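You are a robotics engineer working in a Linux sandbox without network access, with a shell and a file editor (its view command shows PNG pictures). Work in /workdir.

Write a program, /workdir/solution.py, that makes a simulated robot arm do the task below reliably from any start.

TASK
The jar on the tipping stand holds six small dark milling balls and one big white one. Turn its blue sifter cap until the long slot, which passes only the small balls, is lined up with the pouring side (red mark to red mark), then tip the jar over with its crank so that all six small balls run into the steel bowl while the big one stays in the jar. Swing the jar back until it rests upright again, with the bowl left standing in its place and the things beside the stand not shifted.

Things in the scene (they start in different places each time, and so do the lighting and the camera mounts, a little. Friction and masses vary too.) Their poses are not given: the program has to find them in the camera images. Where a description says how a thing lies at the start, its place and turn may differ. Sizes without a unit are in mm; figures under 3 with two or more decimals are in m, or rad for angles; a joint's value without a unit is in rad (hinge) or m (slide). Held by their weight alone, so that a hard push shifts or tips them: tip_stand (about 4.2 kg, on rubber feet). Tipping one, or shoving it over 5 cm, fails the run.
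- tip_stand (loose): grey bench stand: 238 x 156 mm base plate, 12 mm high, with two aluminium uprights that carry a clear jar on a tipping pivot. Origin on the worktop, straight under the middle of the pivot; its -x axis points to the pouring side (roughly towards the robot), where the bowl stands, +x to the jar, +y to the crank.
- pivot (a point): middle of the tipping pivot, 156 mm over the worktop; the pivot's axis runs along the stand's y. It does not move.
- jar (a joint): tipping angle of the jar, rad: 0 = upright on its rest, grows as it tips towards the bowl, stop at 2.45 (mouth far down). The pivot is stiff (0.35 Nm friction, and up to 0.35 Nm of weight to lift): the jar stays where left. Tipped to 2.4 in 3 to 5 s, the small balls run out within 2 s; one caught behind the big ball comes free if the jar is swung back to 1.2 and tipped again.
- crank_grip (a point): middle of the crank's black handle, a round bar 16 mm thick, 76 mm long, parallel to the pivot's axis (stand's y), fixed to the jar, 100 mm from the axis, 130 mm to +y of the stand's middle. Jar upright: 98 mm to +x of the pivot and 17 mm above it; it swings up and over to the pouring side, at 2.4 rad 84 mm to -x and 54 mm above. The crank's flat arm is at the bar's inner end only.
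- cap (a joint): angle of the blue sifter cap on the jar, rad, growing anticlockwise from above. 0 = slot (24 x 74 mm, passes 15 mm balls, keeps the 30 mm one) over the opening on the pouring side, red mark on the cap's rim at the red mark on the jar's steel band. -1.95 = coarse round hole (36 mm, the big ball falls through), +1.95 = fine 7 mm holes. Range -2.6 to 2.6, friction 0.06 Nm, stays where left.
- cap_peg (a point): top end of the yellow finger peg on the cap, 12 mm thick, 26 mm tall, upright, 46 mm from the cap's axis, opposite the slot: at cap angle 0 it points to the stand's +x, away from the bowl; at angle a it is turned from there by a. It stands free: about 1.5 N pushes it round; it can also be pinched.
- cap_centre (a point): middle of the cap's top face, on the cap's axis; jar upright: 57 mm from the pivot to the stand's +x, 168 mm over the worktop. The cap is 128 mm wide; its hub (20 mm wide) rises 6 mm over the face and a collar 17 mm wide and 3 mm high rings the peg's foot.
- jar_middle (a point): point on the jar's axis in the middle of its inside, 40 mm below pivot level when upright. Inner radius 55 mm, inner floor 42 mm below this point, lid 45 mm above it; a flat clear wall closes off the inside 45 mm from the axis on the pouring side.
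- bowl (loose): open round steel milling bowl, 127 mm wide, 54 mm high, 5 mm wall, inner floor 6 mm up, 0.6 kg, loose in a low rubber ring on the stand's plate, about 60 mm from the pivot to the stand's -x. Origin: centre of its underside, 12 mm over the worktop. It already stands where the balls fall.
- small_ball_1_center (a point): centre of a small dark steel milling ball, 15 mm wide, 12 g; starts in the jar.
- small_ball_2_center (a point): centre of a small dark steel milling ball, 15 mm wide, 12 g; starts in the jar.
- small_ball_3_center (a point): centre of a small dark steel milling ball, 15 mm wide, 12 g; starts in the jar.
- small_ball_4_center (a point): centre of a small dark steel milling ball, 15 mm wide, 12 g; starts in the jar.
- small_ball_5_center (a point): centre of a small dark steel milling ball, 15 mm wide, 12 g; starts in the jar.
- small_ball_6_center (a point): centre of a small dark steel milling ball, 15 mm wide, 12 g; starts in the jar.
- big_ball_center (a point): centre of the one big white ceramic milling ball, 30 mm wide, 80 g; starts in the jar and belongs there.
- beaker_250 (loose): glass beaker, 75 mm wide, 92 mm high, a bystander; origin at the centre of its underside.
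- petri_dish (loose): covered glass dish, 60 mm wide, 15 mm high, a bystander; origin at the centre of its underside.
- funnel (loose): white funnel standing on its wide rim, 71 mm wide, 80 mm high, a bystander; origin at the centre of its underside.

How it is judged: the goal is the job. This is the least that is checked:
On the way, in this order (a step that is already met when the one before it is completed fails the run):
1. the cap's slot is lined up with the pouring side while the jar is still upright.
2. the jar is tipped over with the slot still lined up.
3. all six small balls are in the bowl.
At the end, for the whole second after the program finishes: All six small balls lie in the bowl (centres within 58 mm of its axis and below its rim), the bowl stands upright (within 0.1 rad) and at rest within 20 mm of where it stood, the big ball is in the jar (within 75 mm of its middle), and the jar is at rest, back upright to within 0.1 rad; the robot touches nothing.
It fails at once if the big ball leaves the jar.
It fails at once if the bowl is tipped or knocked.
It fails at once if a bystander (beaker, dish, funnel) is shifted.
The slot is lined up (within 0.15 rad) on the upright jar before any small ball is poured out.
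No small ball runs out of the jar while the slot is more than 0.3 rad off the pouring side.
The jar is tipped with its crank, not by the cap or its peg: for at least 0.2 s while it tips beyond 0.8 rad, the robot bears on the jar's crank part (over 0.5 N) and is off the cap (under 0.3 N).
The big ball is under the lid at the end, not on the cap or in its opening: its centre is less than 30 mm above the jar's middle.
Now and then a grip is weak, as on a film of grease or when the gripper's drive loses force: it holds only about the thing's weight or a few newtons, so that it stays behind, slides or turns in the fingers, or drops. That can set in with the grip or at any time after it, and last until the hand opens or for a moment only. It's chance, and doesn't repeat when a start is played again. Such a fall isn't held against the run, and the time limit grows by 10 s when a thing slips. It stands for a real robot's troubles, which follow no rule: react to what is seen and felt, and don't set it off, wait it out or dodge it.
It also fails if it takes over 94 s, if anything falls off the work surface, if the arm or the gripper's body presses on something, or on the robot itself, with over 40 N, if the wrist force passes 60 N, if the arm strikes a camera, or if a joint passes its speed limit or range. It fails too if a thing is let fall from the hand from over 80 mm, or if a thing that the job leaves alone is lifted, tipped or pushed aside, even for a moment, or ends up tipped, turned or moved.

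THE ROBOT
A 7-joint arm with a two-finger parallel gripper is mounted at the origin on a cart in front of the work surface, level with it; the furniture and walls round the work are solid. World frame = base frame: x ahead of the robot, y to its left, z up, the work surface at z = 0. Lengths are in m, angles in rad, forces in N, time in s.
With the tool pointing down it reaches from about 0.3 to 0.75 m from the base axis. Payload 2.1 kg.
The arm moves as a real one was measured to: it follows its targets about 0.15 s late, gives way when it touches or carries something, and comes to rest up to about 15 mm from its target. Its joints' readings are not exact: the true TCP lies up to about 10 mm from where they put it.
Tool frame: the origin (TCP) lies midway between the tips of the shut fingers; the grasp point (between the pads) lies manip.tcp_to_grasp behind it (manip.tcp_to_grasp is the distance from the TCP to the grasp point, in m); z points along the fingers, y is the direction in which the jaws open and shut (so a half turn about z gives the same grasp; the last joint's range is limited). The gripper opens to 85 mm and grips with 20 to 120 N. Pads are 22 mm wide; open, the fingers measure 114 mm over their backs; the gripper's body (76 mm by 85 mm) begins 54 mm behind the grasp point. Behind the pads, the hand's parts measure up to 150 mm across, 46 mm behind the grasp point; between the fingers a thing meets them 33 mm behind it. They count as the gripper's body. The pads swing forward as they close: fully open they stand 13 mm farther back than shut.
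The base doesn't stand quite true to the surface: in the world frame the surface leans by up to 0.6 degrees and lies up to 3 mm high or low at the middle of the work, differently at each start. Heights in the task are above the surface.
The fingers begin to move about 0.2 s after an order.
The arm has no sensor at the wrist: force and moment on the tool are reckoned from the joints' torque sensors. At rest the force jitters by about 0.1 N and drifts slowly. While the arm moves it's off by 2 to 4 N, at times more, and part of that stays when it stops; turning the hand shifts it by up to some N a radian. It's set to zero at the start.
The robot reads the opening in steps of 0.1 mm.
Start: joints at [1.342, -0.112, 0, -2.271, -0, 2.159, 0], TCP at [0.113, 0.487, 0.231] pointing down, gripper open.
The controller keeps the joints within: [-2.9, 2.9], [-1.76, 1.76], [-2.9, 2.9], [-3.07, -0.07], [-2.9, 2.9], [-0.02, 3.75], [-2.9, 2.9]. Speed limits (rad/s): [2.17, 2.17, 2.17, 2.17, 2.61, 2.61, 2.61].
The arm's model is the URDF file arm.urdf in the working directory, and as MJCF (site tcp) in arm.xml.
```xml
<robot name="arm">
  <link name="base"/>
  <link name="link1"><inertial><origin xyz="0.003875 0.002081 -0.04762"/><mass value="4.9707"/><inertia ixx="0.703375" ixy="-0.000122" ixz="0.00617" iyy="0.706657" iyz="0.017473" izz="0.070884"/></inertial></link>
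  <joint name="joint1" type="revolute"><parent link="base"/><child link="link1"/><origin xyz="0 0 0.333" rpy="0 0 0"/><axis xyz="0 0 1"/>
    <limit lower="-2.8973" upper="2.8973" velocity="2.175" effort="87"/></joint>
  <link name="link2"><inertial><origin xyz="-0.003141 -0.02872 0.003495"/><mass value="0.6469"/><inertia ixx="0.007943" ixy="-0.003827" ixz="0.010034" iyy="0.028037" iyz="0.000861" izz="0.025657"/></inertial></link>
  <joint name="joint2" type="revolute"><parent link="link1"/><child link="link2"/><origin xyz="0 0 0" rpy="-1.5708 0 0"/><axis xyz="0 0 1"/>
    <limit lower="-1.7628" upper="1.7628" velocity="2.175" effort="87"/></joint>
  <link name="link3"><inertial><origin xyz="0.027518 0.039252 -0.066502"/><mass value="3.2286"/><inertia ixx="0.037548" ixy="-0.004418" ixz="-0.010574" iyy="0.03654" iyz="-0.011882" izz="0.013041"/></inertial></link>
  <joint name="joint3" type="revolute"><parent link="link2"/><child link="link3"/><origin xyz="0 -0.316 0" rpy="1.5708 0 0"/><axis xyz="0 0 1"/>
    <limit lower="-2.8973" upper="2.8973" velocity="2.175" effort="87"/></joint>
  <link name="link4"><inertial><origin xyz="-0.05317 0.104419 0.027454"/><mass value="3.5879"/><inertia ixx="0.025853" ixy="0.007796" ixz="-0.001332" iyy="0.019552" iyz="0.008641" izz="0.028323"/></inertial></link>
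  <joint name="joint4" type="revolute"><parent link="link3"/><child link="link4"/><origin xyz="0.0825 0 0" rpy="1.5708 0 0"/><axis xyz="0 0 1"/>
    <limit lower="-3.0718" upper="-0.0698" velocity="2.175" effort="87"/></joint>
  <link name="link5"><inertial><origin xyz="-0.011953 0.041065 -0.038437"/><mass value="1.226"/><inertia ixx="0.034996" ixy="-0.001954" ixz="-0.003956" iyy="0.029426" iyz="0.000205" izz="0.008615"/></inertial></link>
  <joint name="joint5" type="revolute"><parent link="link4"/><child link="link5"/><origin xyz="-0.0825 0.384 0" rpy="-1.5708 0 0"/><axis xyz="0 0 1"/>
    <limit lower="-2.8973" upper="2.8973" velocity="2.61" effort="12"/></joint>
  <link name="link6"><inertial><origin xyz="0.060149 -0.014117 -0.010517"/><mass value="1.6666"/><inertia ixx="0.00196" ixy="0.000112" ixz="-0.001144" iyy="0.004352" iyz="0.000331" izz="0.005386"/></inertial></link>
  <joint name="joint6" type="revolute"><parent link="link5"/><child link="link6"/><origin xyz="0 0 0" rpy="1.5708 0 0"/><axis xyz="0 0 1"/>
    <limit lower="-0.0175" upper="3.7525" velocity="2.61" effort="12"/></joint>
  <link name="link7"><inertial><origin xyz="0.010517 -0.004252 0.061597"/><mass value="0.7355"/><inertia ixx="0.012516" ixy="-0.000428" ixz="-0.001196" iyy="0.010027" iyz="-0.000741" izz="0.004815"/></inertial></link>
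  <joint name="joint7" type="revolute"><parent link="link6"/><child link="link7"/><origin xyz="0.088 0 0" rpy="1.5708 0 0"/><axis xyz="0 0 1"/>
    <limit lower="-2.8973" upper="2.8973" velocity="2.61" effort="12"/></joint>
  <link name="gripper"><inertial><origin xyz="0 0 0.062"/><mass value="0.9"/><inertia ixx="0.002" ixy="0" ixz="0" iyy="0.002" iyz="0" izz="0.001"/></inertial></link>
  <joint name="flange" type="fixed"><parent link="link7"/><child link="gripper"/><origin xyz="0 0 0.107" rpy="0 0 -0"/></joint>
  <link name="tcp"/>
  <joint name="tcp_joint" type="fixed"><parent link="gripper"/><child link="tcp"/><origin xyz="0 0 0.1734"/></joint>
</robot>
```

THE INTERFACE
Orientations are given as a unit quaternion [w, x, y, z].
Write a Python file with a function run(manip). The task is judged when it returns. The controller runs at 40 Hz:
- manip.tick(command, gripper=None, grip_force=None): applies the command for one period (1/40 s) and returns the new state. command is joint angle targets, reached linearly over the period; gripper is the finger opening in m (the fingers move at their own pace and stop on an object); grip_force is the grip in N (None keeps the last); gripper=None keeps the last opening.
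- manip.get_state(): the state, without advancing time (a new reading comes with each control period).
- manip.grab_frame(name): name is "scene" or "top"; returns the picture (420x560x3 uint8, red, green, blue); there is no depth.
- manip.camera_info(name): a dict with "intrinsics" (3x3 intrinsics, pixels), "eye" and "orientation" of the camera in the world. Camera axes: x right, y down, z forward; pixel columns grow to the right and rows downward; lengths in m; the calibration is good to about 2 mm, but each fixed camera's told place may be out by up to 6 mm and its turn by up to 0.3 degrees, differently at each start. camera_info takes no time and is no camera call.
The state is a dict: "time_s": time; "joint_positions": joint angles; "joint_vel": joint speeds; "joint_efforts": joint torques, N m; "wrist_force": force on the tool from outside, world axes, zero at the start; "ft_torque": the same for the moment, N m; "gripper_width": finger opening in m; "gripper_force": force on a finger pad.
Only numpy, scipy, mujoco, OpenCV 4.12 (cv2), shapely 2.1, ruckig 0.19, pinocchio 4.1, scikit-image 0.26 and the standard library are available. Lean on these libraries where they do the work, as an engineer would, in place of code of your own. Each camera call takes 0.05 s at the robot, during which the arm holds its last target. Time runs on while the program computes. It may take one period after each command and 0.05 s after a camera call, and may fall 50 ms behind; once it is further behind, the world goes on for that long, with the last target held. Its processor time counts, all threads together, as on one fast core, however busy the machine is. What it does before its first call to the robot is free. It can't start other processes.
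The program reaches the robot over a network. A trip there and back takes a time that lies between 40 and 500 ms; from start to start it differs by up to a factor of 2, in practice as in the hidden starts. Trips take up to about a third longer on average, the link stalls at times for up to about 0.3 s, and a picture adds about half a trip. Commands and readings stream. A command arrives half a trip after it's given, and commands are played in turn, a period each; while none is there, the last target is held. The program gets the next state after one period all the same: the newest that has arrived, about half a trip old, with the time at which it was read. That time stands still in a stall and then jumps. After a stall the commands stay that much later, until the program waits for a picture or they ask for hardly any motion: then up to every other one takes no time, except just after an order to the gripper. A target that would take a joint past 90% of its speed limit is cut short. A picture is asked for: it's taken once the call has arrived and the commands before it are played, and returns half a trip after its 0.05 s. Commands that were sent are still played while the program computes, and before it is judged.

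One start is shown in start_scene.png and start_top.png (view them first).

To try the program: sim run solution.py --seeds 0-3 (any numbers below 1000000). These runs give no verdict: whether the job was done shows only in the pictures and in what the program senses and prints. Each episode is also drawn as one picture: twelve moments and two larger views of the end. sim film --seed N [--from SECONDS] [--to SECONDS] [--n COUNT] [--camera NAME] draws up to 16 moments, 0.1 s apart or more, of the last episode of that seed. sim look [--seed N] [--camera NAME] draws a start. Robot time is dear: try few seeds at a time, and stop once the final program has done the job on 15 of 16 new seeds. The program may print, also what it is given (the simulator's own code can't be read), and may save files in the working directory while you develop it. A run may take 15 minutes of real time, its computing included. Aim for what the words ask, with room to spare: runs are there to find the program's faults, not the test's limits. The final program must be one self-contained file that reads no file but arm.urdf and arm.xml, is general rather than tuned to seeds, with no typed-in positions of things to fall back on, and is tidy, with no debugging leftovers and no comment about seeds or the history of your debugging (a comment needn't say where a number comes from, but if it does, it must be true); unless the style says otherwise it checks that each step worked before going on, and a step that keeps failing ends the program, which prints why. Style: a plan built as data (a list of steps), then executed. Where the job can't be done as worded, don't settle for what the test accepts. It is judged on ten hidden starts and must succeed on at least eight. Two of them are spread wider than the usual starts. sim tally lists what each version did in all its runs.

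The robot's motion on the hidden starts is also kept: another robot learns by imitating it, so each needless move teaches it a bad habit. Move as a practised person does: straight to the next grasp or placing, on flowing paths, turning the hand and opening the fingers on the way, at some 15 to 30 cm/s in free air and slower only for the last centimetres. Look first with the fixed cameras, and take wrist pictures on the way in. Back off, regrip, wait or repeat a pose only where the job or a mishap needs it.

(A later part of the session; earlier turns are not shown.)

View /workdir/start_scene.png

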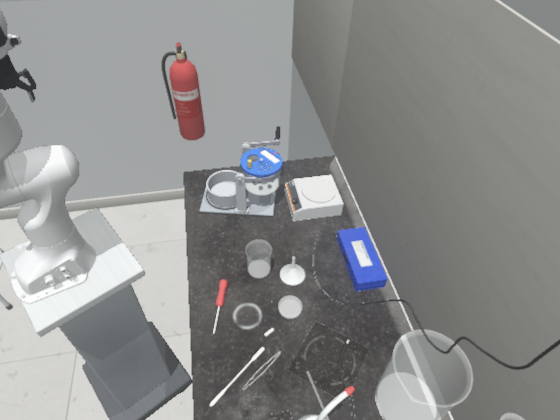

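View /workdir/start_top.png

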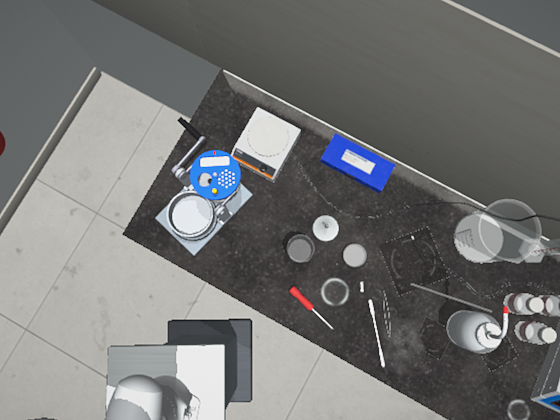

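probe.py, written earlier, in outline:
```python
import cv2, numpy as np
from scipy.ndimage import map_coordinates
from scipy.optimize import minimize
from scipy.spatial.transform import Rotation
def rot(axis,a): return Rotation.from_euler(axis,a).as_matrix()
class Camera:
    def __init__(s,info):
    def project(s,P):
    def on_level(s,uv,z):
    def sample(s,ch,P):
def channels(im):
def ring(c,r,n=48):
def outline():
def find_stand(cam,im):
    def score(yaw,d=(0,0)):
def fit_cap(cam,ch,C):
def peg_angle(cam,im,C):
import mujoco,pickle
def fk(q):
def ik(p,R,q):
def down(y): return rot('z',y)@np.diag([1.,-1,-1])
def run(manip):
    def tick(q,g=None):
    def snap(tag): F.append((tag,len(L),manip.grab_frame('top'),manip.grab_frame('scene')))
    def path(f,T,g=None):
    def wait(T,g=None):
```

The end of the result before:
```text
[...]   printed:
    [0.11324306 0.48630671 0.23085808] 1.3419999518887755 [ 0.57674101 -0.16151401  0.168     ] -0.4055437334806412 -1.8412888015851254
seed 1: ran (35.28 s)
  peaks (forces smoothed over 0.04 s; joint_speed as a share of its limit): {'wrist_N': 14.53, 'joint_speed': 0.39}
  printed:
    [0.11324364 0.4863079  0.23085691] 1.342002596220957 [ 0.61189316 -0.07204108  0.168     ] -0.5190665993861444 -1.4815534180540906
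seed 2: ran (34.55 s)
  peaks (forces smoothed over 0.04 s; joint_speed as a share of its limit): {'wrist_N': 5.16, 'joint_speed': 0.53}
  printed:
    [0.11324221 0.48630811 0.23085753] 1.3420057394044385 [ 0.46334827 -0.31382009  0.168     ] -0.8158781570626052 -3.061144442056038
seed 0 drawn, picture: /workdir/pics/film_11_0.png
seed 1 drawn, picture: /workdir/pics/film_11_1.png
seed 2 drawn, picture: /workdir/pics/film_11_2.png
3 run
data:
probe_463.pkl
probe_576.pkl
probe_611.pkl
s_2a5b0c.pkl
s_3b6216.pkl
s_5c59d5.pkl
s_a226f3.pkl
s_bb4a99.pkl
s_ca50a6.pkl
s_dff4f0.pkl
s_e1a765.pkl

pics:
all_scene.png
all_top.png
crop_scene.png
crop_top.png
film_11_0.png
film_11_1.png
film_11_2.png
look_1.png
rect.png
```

```bash
cd /workdir; cat > v3.py <<'E'
import pickle,sys,cv2,numpy as np
from probe import *
try:
    import matplotlib; print('mpl')
except Exception as e: print(e)
for nm in('576','611','463'):
    L,F,info,C,yaw,a=pickle.load(open(f'data/probe_{nm}.pkl','rb'))
    rows=[[],[]]
    for tag,n,top,sc in F[1:]:
        if tag=='open':continue
        q,s=L[n-1];p,R=fk(s['joint_positions']);print(tag,((p-fk(q)[0])*1e3).round(1),((s['joint_positions']-q)*1e3).round(1),s['wrist_force'].round(1),s['gripper_width'],round(s['gripper_force'],1))
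        for k,(im,c) in enumerate(((top,'top'),(sc,'scene'))):
            cam=Camera(info[c]);u=cam.project(p);x,y=u.astype(int)
            cr=cv2.resize(im[y-45:y+35,x-32:x+32],None,fx=5,fy=5,interpolation=cv2.INTER_CUBIC)
            for sg in(-1,1):
                v=(cam.project(p+sg*R[:,1]*s['gripper_width']/2)-[x-32,y-45]+.5)*5
                cv2.circle(cr,tuple(v.astype(int).tolist()),2,(255,0,0),-1)
            rows[k].append(cr)
    cv2.imwrite(f'pics/p{nm}.png',np.vstack([np.hstack(r) for r in rows])[...,::-1])
E
python3 v3.py
```

View /workdir/pics/p576.png

View /workdir/pics/p611.png

View /workdir/pics/p463.png

View /workdir/pics/film_11_1.png

```text
No module named 'matplotlib'
hover [-4.3 -0.1 -0.6] [ 19.8 -11.6 -17.  -17.9 -15.7   7.   23.1] [-2.   0.2 -0.8] 0.039984 0.0
shut [-4.3 -0.1 -0.6] [ 19.8 -11.6 -17.  -17.9 -15.8   7.   23.1] [-1.8  0.3 -0.7] 0.0 0.0
yawed [-4.5 -0.4 -0.6] [ 19.  -11.5 -18.  -17.9 -11.9   7.   -8.6] [-1.6  0.3 -0.2] 0.039984 0.0
crankhover [-1.  -0.2 -1. ] [-18.5 -15.3  19.6 -29.7  -4.7  30.2 -11.2] [-0.  -0.9 -0.4] 0.049951999999999996 0.0
crankdown [-5.1 -0.2  0.9] [-19.7  -0.6  21.6   6.1 -10.7 -27.7  -7.6] [ 0.7 -0.3 -0.1] 0.049951999999999996 0.0
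grip [-0.6 -1.9  1.5] [-19.6   0.7  19.4   6.1 -10.7 -10.2  -7.6] [ 3.9 -1.6 -0.5] 0.015231999999999999 19.7
hover [-3.3 -1.1 -0.8] [ 18.9 -12.7 -16.9 -21.9 -14.   14.9  22.4] [0.6 1.9 1.6] 0.039984 0.0
shut [-3.3 -1.1 -0.8] [ 18.9 -12.7 -16.9 -21.9 -14.   14.9  22.4] [0.8 1.6 1.9] 0.0 0.0
yawed [-3.3 -1.2 -0.7] [ 11.3 -12.7 -10.5 -21.7 -11.2  14.9  -9.2] [-0.5  0.6  0.7] 0.039984 0.0
crankhover [-1.2  0.6 -0.8] [-14.3 -18.5  16.4 -35.3  -1.1  31.2 -12.9] [-2.1  0.4  0.4] 0.049951999999999996 0.0
crankdown [-2.  -1.5  0.9] [-18.2   3.2  18.6  10.4  -5.8 -19.8 -10.4] [-0.2 -2.   0. ] 0.049951999999999996 1.0
grip [12.7 -9.3  3.4] [-18.2   6.7   6.7  10.8  -5.8  34.2 -10.4] [11.4 -5.1 -0. ] 0.01512 20.0
hover [-5.8  2.4 -0.3] [ 20.8  -9.9 -17.6 -10.2 -18.5 -10.1  10.4] [-0.5 -0.7  0.2] 0.039984 0.0
shut [-5.8  2.4 -0.3] [ 20.8  -9.9 -17.6 -10.2 -18.5 -10.1  10.4] [-0.4 -0.8  0.1] 0.0 0.0
yawed [-5.6  2.7 -0.2] [ 21.3  -9.9 -17.2 -10.1 -19.  -10.1  25.6] [-1.7 -2.   0.4] 0.039984 0.0
crankhover [-0.6  0.1 -1.2] [-19.4 -13.3  20.6 -26.6  -5.9  29.6 -10.6] [-0.2 -0.9  0.5] 0.049951999999999996 0.0
crankdown [-4.8  1.5  1. ] [-19.7  -1.   21.2   6.1 -10.7 -28.   -7.6] [-0.6 -0.  -0.1] 0.049951999999999996 0.0
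grip [-0.3 -3.   1.6] [-19.6   1.   17.6   6.1 -10.7  -5.7  -7.6] [ 1.8 -4.1  1.2] 0.015231999999999999 20.0
```

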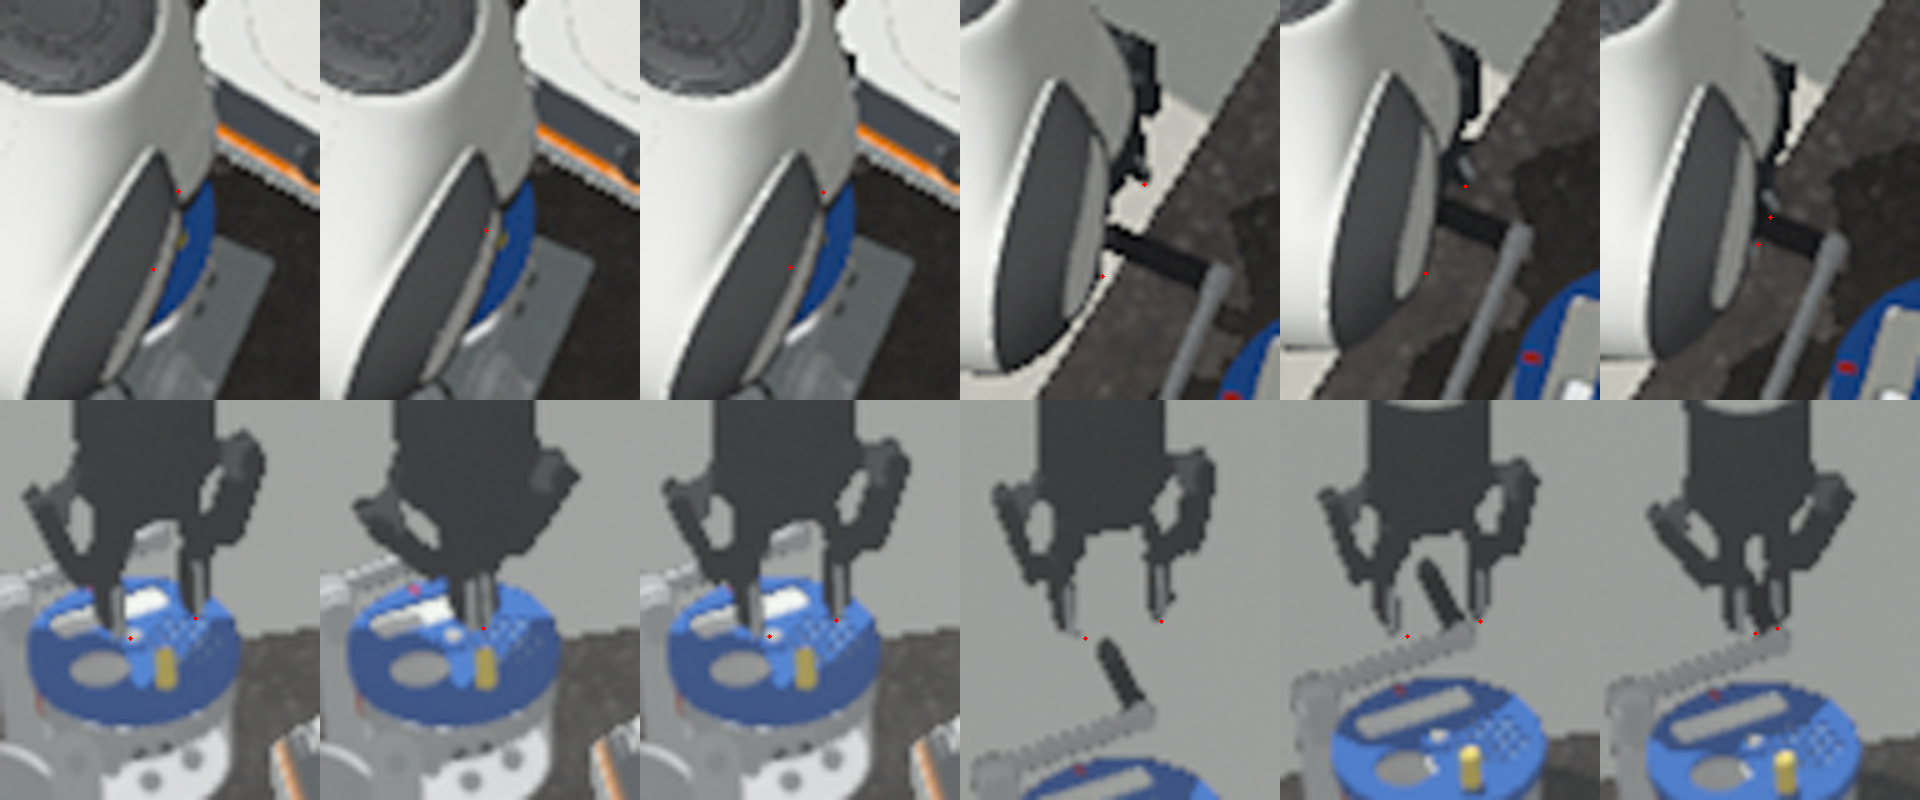

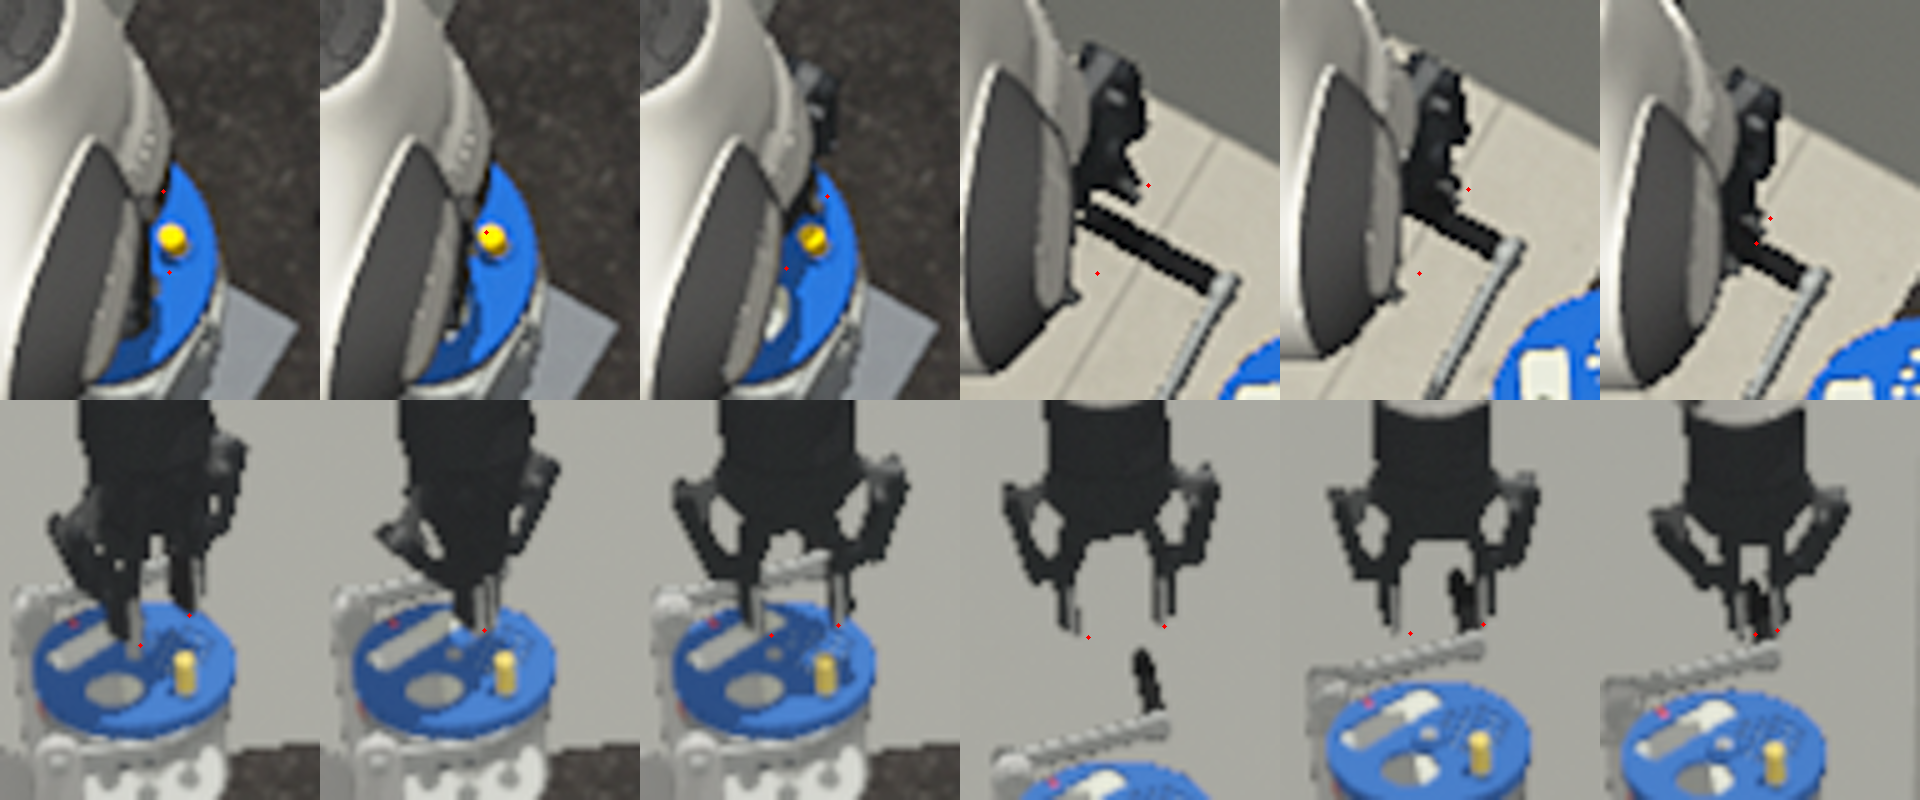

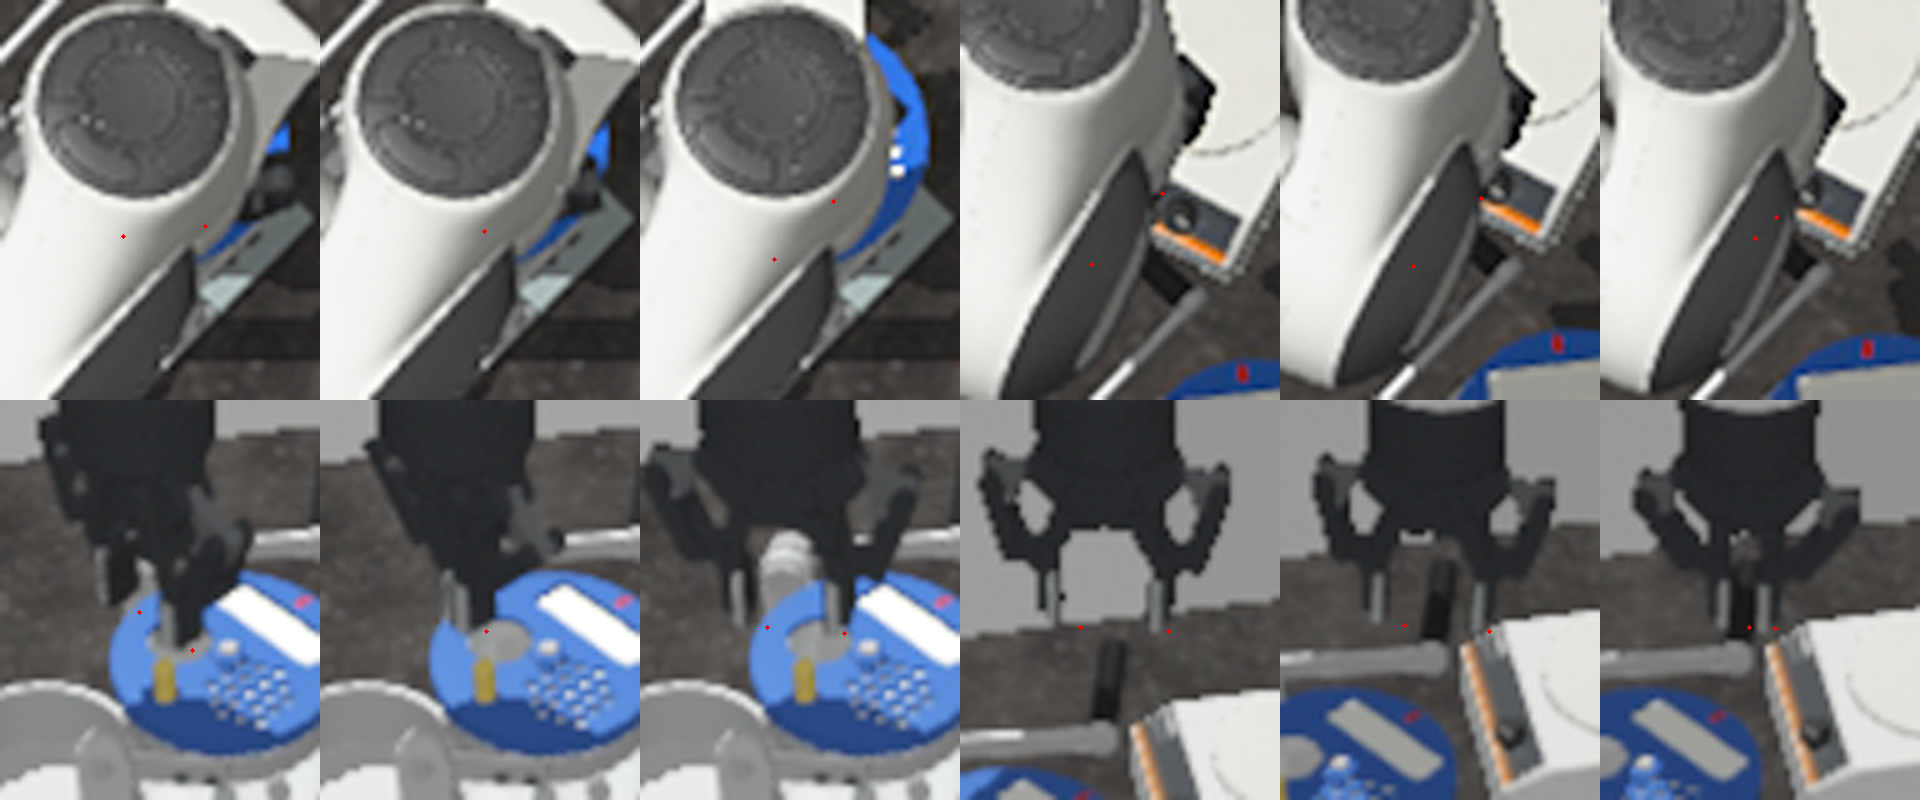

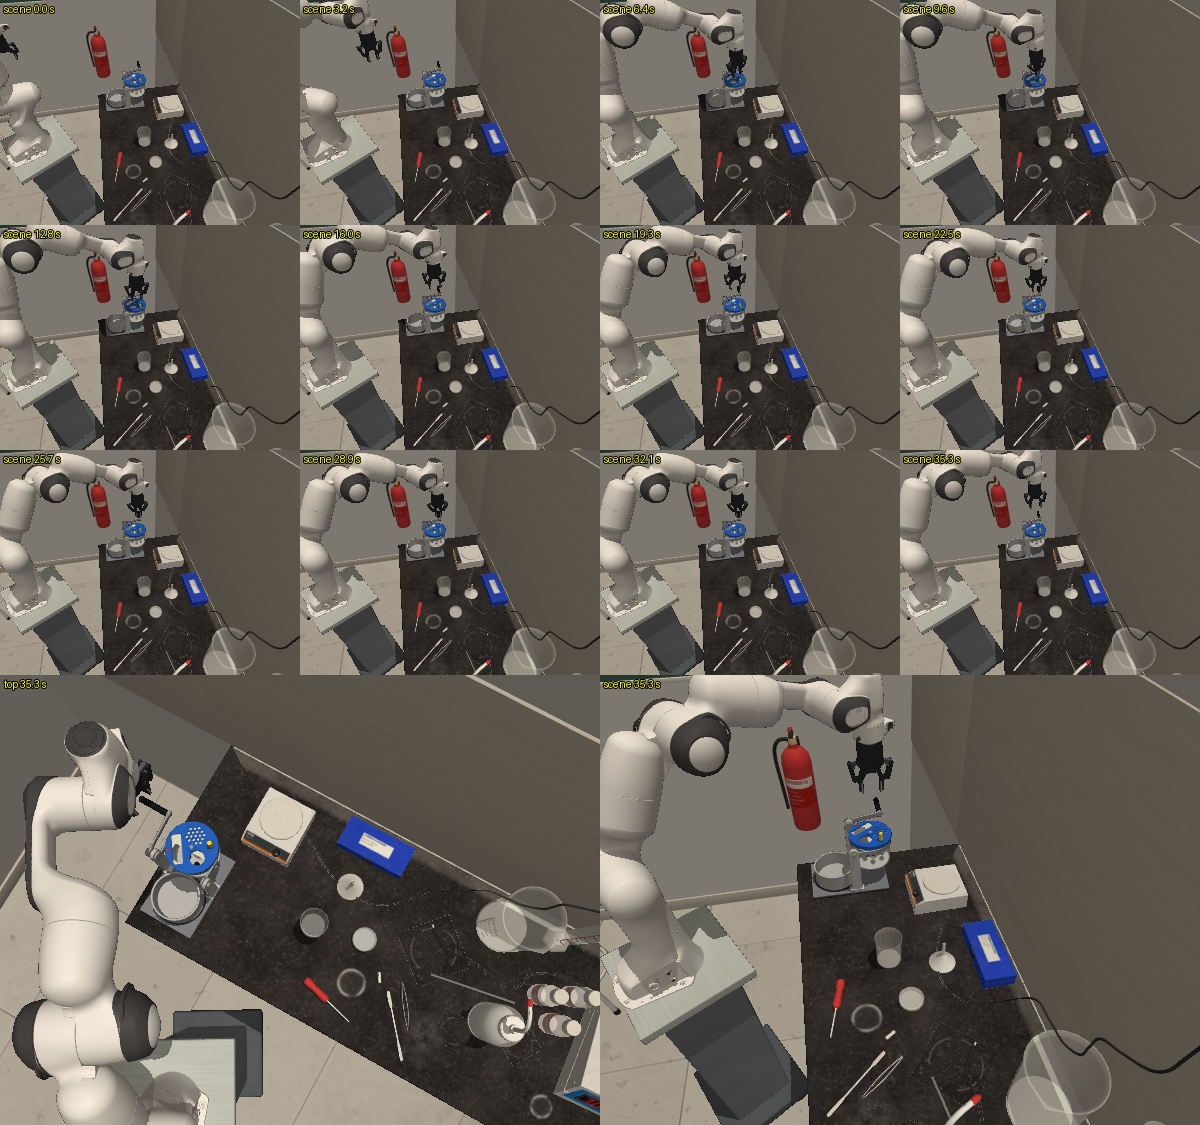

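```bash
cd /workdir; cat > v4.py <<'E'
import pickle,numpy as np
from probe import *
from scipy.optimize import least_squares
np.set_printoptions(linewidth=200,suppress=True,precision=2)
rows=[]
def jac(q):
    fk(q);J=np.zeros((6,7));mujoco.mj_comPos(M,Dd);mujoco.mj_jacSite(M,Dd,J[:3],J[3:],0);return J
for nm in('576','611','463'):
    L,F,info,C,yaw,a=pickle.load(open(f'data/probe_{nm}.pkl','rb'))
    Q=np.array([l[0] for l in L]);S=np.array([l[1]['joint_positions'] for l in L]);V=np.array([l[1]['joint_vel'] for l in L]);T=np.array([l[1]['time_s'] for l in L])
    print(nm,[f[1] for f in F],len(L))
    if nm=='611':
        for i in list(range(0,220,8))+list(range(F[5][1],len(L),8)):
            s=L[i][1];R=rot('z',yaw)
            print(i,round(T[i],2),(fk(Q[i])[0]-C)@R*1e3,(fk(S[i])[0]-C)@R*1e3,s['wrist_force']@R,round(s['gripper_width']*1e3,1),round(s['gripper_force'],1))
    for f in F[1:7]:
        if f[0] in('shut','open','yawed'):continue
        i=f[1]-1;J=jac(S[i]);sg=np.sign(Q[i-70]-Q[i-90]);e=Q[i]-S[i]
        print(f[0],(Q[i-70]-Q[i-90])*100,e*1e3,(np.diag([40,30,50,25,35,25,10])+J.T@np.diag([400]*3+[15]*3)@J)@e,(np.diag([40,30,50,25,35,25,10])+J.T@np.diag([750]*3+[15]*3)@J)@e)
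E
python3 v4.py
```

```text
576 [0, 220, 272, 324, 424, 524, 624, 764] 1084
hover [-6.07  9.9   1.99 10.23  0.05 -0.33 -3.9 ] [-19.81  11.55  17.05  17.93  15.75  -6.98 -23.13] [-0.24  0.02  1.45  1.21  0.78  0.29 -0.41] [ 0.09 -0.27  1.78  1.89  0.88  0.71 -0.41]
crankhover [10.77  7.89  2.23 11.15 -0.71 -3.27 13.26] [ 18.49  15.25 -19.63  29.74   4.74 -30.18  11.23] [ 0.58  0.4  -1.14  0.84  0.24 -0.84  0.31] [ 0.62  0.14 -1.1   1.13  0.25 -0.71  0.31]
crankdown [ 0.51  2.51 -0.6  -3.51  0.25  6.03 -0.15] [ 19.68   0.61 -21.58  -6.13  10.74  27.68   7.63] [ 0.78 -0.38 -1.07  0.83  0.53  1.54  0.27] [ 0.94 -0.45 -0.9   1.42  0.57  2.02  0.27]
611 [0, 220, 272, 324, 424, 524, 624, 764] 1084
0 0.74 [-709.95  237.44   62.86] [-709.95  237.44   62.86] [-0.01 -0.09  0.09] 85.3 0.0
8 0.93 [-708.75  236.99   63.23] [-709.95  237.44   62.86] [-0.26  0.13 -0.03] 85.3 0.0
16 1.13 [-702.47  234.64   65.14] [-709.91  237.31   62.71] [0.14 0.29 0.07] 85.3 0.0
24 1.34 [-688.04  229.24   69.4 ] [-709.7   237.04   62.38] [-0.09  0.31  0.97] 61.5 0.0
32 1.53 [-663.69  220.15   76.18] [-705.61  237.59   61.8 ] [-1.05  1.28  0.93] 40.0 0.0
40 1.74 [-628.8   207.11   84.98] [-691.21  236.46   63.97] [-1.5   0.73 -0.23] 40.0 0.0
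48 1.93 [-583.72  190.26   94.74] [-667.41  228.78   71.35] [-0.44  2.15 -0.3 ] 40.0 0.0
56 2.14 [-529.61  170.03  104.09] [-630.37  215.42   81.45] [-2.39  1.08 -1.14] 40.0 0.0
64 2.34 [-468.25  147.1   111.56] [-583.45  198.66   91.68] [-1.08  2.87 -0.89] 40.0 0.0
72 2.53 [-401.92  122.31  115.88] [-530.    178.79  101.25] [-1.63  1.15 -0.94] 40.0 0.0
80 2.74 [-333.2    96.62  116.24] [-464.8   153.65  109.6 ] [-0.45  1.16 -0.81] 40.0 0.0
88 2.94 [-264.83   71.07  112.45] [-398.12  126.87  113.7 ] [-2.    2.54  0.38] 40.0 0.0
96 3.14 [-199.51   46.65  104.97] [-333.91   93.49  115.12] [-1.08  3.44 -0.24] 40.0 0.0
104 3.34 [-139.77   24.32   94.82] [-269.47   62.35  115.35] [-1.6   1.48 -0.4 ] 40.0 0.0
112 3.53 [-87.76   4.88  83.41] [-205.66   36.38  107.24] [ 0.04  2.76 -1.49] 40.0 0.0
120 3.74 [-45.15 -11.05  72.28] [-144.28   13.41   95.63] [-0.44  2.68 -0.4 ] 40.0 0.0
128 3.93 [-12.9  -23.1   62.78] [-95.47  -4.67  84.13] [0.66 3.25 0.7 ] 40.0 0.0
136 4.13 [  8.86 -31.24  55.85] [-53.31 -20.09  72.23] [0.62 1.2  0.06] 40.0 0.0
144 4.33 [ 21.04 -35.79  51.79] [-20.44 -30.98  62.13] [-1.5   1.46 -0.18] 40.0 0.0
152 4.53 [ 25.71 -37.53  50.2 ] [  2.91 -37.77  54.71] [-0.46  1.81 -0.99] 40.0 0.0
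160 4.73 [ 26.29 -37.75  50.  ] [ 16.84 -40.75  50.47] [-0.71  2.59 -0.36] 40.0 0.0
168 4.94 [ 26.29 -37.75  50.  ] [ 22.95 -41.08  48.95] [0.29 1.78 1.06] 40.0 0.0
176 5.14 [ 26.29 -37.75  50.  ] [ 23.9  -40.44  49.14] [0.13 1.98 1.39] 40.0 0.0
184 5.34 [ 26.29 -37.75  50.  ] [ 23.92 -40.28  49.22] [-0.24  2.19  1.45] 40.0 0.0
192 5.53 [ 26.29 -37.75  50.  ] [ 23.93 -40.32  49.22] [-0.18  2.06  1.73] 40.0 0.0
200 5.74 [ 26.29 -37.75  50.  ] [ 23.93 -40.3   49.22] [-0.4   1.97  1.63] 40.0 0.0
208 5.93 [ 26.29 -37.75  50.  ] [ 23.93 -40.31  49.22] [-0.29  1.9   1.57] 40.0 0.0
216 6.14 [ 26.29 -37.75  50.  ] [ 23.93 -40.3   49.22] [-0.47  1.84  1.64] 40.0 0.0
524 18.06 [ 41.   129.99  50.  ] [ 39.6  129.93  49.2 ] [-1.92 -0.65  0.5 ] 50.0 0.0
532 18.27 [ 41.  130.   48.4] [ 39.6  129.93  49.19] [-1.92 -0.8   0.39] 50.0 0.0
540 18.47 [ 41.  130.   41.5] [ 39.59 129.93  49.18] [-1.95 -0.97  0.69] 50.0 0.0
548 18.67 [ 41.  130.   29.2] [ 39.48 129.67  47.77] [-0.32 -0.3   1.02] 50.0 0.0
556 18.87 [ 41.   130.    14.41] [ 38.66 128.92  41.34] [ 0.18 -0.37  1.3 ] 50.0 0.0
564 19.06 [ 41.   130.     1.15] [ 36.72 127.69  29.71] [ 0.58 -0.86  0.  ] 50.0 0.0
572 19.26 [ 41.   130.    -7.24] [ 35.78 127.19  14.6 ] [0.94 0.26 0.65] 50.0 0.0
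580 19.46 [ 41.   130.    -9.93] [ 40.17 127.8    5.85] [ 3.24 -0.64  2.32] 50.1 1.3
588 19.66 [ 41. 130. -10.] [ 40.05 127.43  -6.37] [0.73 0.1  1.1 ] 50.0 1.1
596 19.86 [ 41. 130. -10.] [ 39.98 127.69  -9.08] [ 0.99 -1.58  0.27] 50.0 1.0
604 20.07 [ 41. 130. -10.] [ 39.98 127.69  -9.08] [ 0.72 -1.83  0.32] 50.0 1.0
612 20.27 [ 41. 130. -10.] [ 39.98 127.69  -9.08] [ 0.76 -1.7   0.1 ] 50.0 1.0
620 20.47 [ 41. 130. -10.] [ 39.98 127.7   -9.08] [ 0.83 -1.81  0.07] 50.0 1.0
628 21.51 [ 41. 130. -10.] [ 39.98 127.69  -9.08] [ 0.95 -1.96  0.12] 50.0 1.0
636 21.71 [ 41. 130. -10.] [ 39.98 127.69  -9.08] [ 0.89 -1.91  0.16] 50.0 1.0
644 21.91 [ 41. 130. -10.] [ 40.42 127.7   -8.96] [ 1.44 -2.14 -0.01] 48.9 1.7
652 22.11 [ 41. 130. -10.] [ 42.28 127.77  -8.48] [ 3.17 -1.02 -0.78] 45.0 2.5
660 22.31 [ 41. 130. -10.] [ 44.15 127.84  -8.07] [ 4.89 -0.52 -0.92] 41.2 3.2
668 22.51 [ 41. 130. -10.] [ 46.01 127.9   -7.73] [ 5.77 -0.15  0.19] 37.4 3.8
676 22.7 [ 41. 130. -10.] [ 47.83 127.97  -7.44] [ 5.96  0.67 -0.06] 33.8 3.9
684 22.9 [ 41. 130. -10.] [ 49.6  128.02  -7.2 ] [8.81 1.42 0.75] 30.1 4.8
692 23.1 [ 41. 130. -10.] [ 51.46 128.07  -6.98] [8.5  1.72 1.07] 26.2 5.4
700 23.3 [ 41. 130. -10.] [ 53.31 128.12  -6.8 ] [11.16  1.47  0.78] 22.4 6.1
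708 23.51 [ 41. 130. -10.] [ 55.25 128.17  -6.66] [11.58  1.51  0.21] 18.5 6.5
716 23.71 [ 41. 130. -10.] [ 56.69 128.21  -6.56] [12.34  1.26 -0.13] 15.1 20.0
724 23.91 [ 41. 130. -10.] [ 56.69 128.21  -6.56] [12.37  1.3  -0.05] 15.1 20.0
732 24.1 [ 41. 130. -10.] [ 56.69 128.21  -6.56] [12.35  1.09  0.04] 15.1 20.0
740 24.31 [ 41. 130. -10.] [ 56.69 128.22  -6.55] [12.32  1.27 -0.1 ] 15.1 20.0
748 24.5 [ 41. 130. -10.] [ 56.69 128.21  -6.56] [12.29  1.37 -0.17] 15.1 20.0
756 24.7 [ 41. 130. -10.] [ 56.69 128.21  -6.55] [12.31  1.33  0.01] 15.1 20.0
764 25.74 [ 41. 130. -10.] [ 56.69 128.21  -6.55] [12.36  1.33 -0.03] 15.1 20.0
772 25.95 [ 41.32 130.   -10.  ] [ 56.69 128.22  -6.55] [12.41  1.56  0.04] 15.1 20.0
780 26.14 [ 42.45 130.   -10.  ] [ 56.69 128.21  -6.55] [12.5   1.32 -0.12] 15.1 20.0
788 26.35 [ 43.9 130.  -10. ] [ 56.71 128.2   -6.54] [12.36  1.48 -0.15] 15.1 20.0
796 26.54 [ 44.84 130.   -10.  ] [ 56.8  128.2   -6.54] [10.98  1.07 -0.07] 15.1 20.0
804 26.75 [ 45. 130. -10.] [ 56.91 128.21  -6.55] [9.39 0.41 0.62] 15.1 20.0
812 26.94 [ 45. 130. -10.] [ 56.96 128.22  -6.56] [8.71 0.27 0.75] 15.1 20.0
820 27.14 [ 45. 130. -10.] [ 56.96 128.22  -6.55] [8.71 0.25 0.82] 15.1 20.0
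828 27.35 [ 45. 130. -10.] [ 56.96 128.22  -6.56] [8.78 0.18 1.15] 15.1 20.0
836 27.55 [ 45. 130. -10.] [ 56.96 128.22  -6.56] [8.73 0.2  0.93] 15.1 20.0
844 27.74 [ 45. 130. -10.] [ 56.96 128.22  -6.56] [8.74 0.16 1.09] 15.1 20.0
852 27.95 [ 44.37 130.   -10.  ] [ 56.96 128.22  -6.56] [8.68 0.25 0.74] 15.1 20.0
860 28.14 [ 42.11 130.   -10.  ] [ 56.96 128.22  -6.56] [8.89 0.16 0.92] 15.1 20.0
868 28.35 [ 39.2 130.  -10. ] [ 56.96 128.22  -6.56] [8.84 0.33 0.95] 15.1 20.0
876 28.55 [ 37.32 130.   -10.  ] [ 56.9  128.32  -6.55] [ 9.4  -0.93  0.67] 15.1 20.0
884 28.75 [ 37.01 130.   -10.  ] [ 56.81 128.41  -6.6 ] [10.56 -1.46  0.9 ] 15.1 20.1
892 28.94 [ 37.01 130.   -10.  ] [ 56.75 128.44  -6.64] [11.13 -1.59  1.21] 15.1 20.1
900 29.14 [ 37.01 130.   -10.  ] [ 56.75 128.44  -6.64] [11.03 -1.49  1.15] 15.1 20.1
908 29.34 [ 37.01 130.   -10.  ] [ 56.75 128.44  -6.64] [10.95 -1.56  1.07] 15.1 20.1
916 29.55 [ 37.01 130.   -10.  ] [ 56.75 128.45  -6.64] [11.   -1.37  1.27] 15.1 20.1
924 29.74 [ 37.01 130.   -10.  ] [ 56.75 128.44  -6.64] [11.03 -1.43  1.16] 15.1 20.1
932 29.94 [ 37.32 130.   -10.  ] [ 56.75 128.44  -6.64] [11.04 -1.46  1.27] 15.1 20.1
940 30.15 [ 38.45 130.   -10.  ] [ 56.75 128.44  -6.64] [10.96 -1.52  1.35] 15.1 20.1
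948 30.35 [ 39.9 130.  -10. ] [ 56.76 128.42  -6.64] [10.91 -1.25  1.26] 15.1 20.1
956 30.55 [ 40.84 130.   -10.  ] [ 56.79 128.38  -6.64] [10.6  -0.59  1.36] 15.1 20.1
964 30.75 [ 41. 130. -10.] [ 56.82 128.33  -6.64] [10.28 -0.19  1.31] 15.1 20.1
972 30.95 [ 41. 130. -10.] [ 56.83 128.31  -6.64] [10.27 -0.    1.29] 15.1 20.1
980 31.14 [ 41. 130. -10.] [ 56.83 128.31  -6.64] [10.21 -0.09  1.22] 15.1 20.1
988 31.35 [ 41. 130. -10.] [ 56.83 128.31  -6.64] [10.28 -0.01  1.35] 15.1 20.1
996 31.54 [ 41. 130. -10.] [ 56.83 128.31  -6.64] [10.31 -0.03  1.3 ] 15.1 20.1
1004 31.74 [ 41. 130. -10.] [ 56.83 128.31  -6.64] [10.31 -0.17  1.34] 15.1 20.1
1012 31.94 [ 41. 130. -10.] [ 56.83 128.31  -6.64] [10.2  -0.14  1.24] 15.1 20.1
1020 32.15 [ 41. 130. -10.] [ 56.83 128.31  -6.64] [10.14 -0.15  1.34] 15.1 20.1
1028 32.35 [ 41. 130. -10.] [ 46.85 130.82 -11.79] [-2.05  0.22  0.53] 39.6 0.0
1036 32.54 [ 41. 130. -10.] [ 44.46 132.69 -12.78] [-1.09 -0.1   1.37] 50.0 0.0
1044 32.75 [ 41. 130. -10.] [ 44.48 132.67 -12.79] [-1.2  -0.51  1.48] 50.0 0.0
1052 32.95 [ 41.   130.    -4.87] [ 44.48 132.67 -12.79] [-1.34 -0.34  1.47] 50.0 0.0
1060 33.15 [ 40.99 130.    13.5 ] [ 44.48 132.67 -12.79] [-1.33 -0.49  1.38] 50.0 0.0
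1068 33.35 [ 40.99 130.    37.11] [ 44.91 132.92 -10.69] [-1.3  -0.52 -0.86] 50.0 0.0
1076 33.54 [ 41.   130.    52.37] [ 45.94 133.46   7.3 ] [-0.74 -0.22 -1.04] 50.0 0.0
hover [-5.37  9.27  1.49  9.99 -0.11 -0.71 -5.28] [-18.93  12.7   16.86  21.87  14.04 -14.91 -22.4 ] [-0.16  0.13  1.5   1.09  0.73 -0.09 -0.41] [ 0.2  -0.16  1.86  1.64  0.84  0.24 -0.41]
crankhover [ 8.72 11.24  2.29 16.63 -0.89 -5.4  11.27] [ 14.33  18.49 -16.44  35.29   1.07 -31.23  12.91] [ 0.15  0.49 -1.25  1.   -0.05 -0.82  0.33] [-0.04  0.25 -1.43  1.28 -0.11 -0.67  0.33]
crankdown [ 0.27  1.98 -0.36 -4.02  0.2   6.   -0.1 ] [ 18.25  -3.15 -18.65 -10.36   5.81  19.78  10.41] [ 1.   -0.14 -0.7   0.06  0.32  0.88  0.26] [ 1.37 -0.01 -0.35  0.17  0.43  1.05  0.26]
463 [0, 220, 272, 324, 424, 524, 624, 764] 1084
hover [-7.91 11.07  3.43  9.64  0.98  1.41  0.78] [-20.77   9.89  17.56  10.18  18.5   10.13 -10.37] [-0.54 -0.2   1.16  1.51  0.97  1.1  -0.05] [-0.24 -0.49  1.46  2.47  1.06  1.71 -0.05]
crankhover [ 9.81 14.18  2.46 18.06 -0.42 -3.88 12.48] [ 19.38  13.3  -20.62  26.63   5.91 -29.63  10.64] [ 0.6   0.33 -1.2   0.73  0.32 -0.87  0.32] [ 0.63  0.06 -1.17  1.01  0.33 -0.77  0.32]
crankdown [ 0.54  2.79 -0.6  -3.36  0.19  6.14 -0.12] [ 19.67   0.97 -21.17  -6.09  10.68  27.98   7.61] [ 0.74 -0.35 -1.07  0.84  0.55  1.54  0.28] [ 0.89 -0.41 -0.92  1.44  0.59  2.    0.28]
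```

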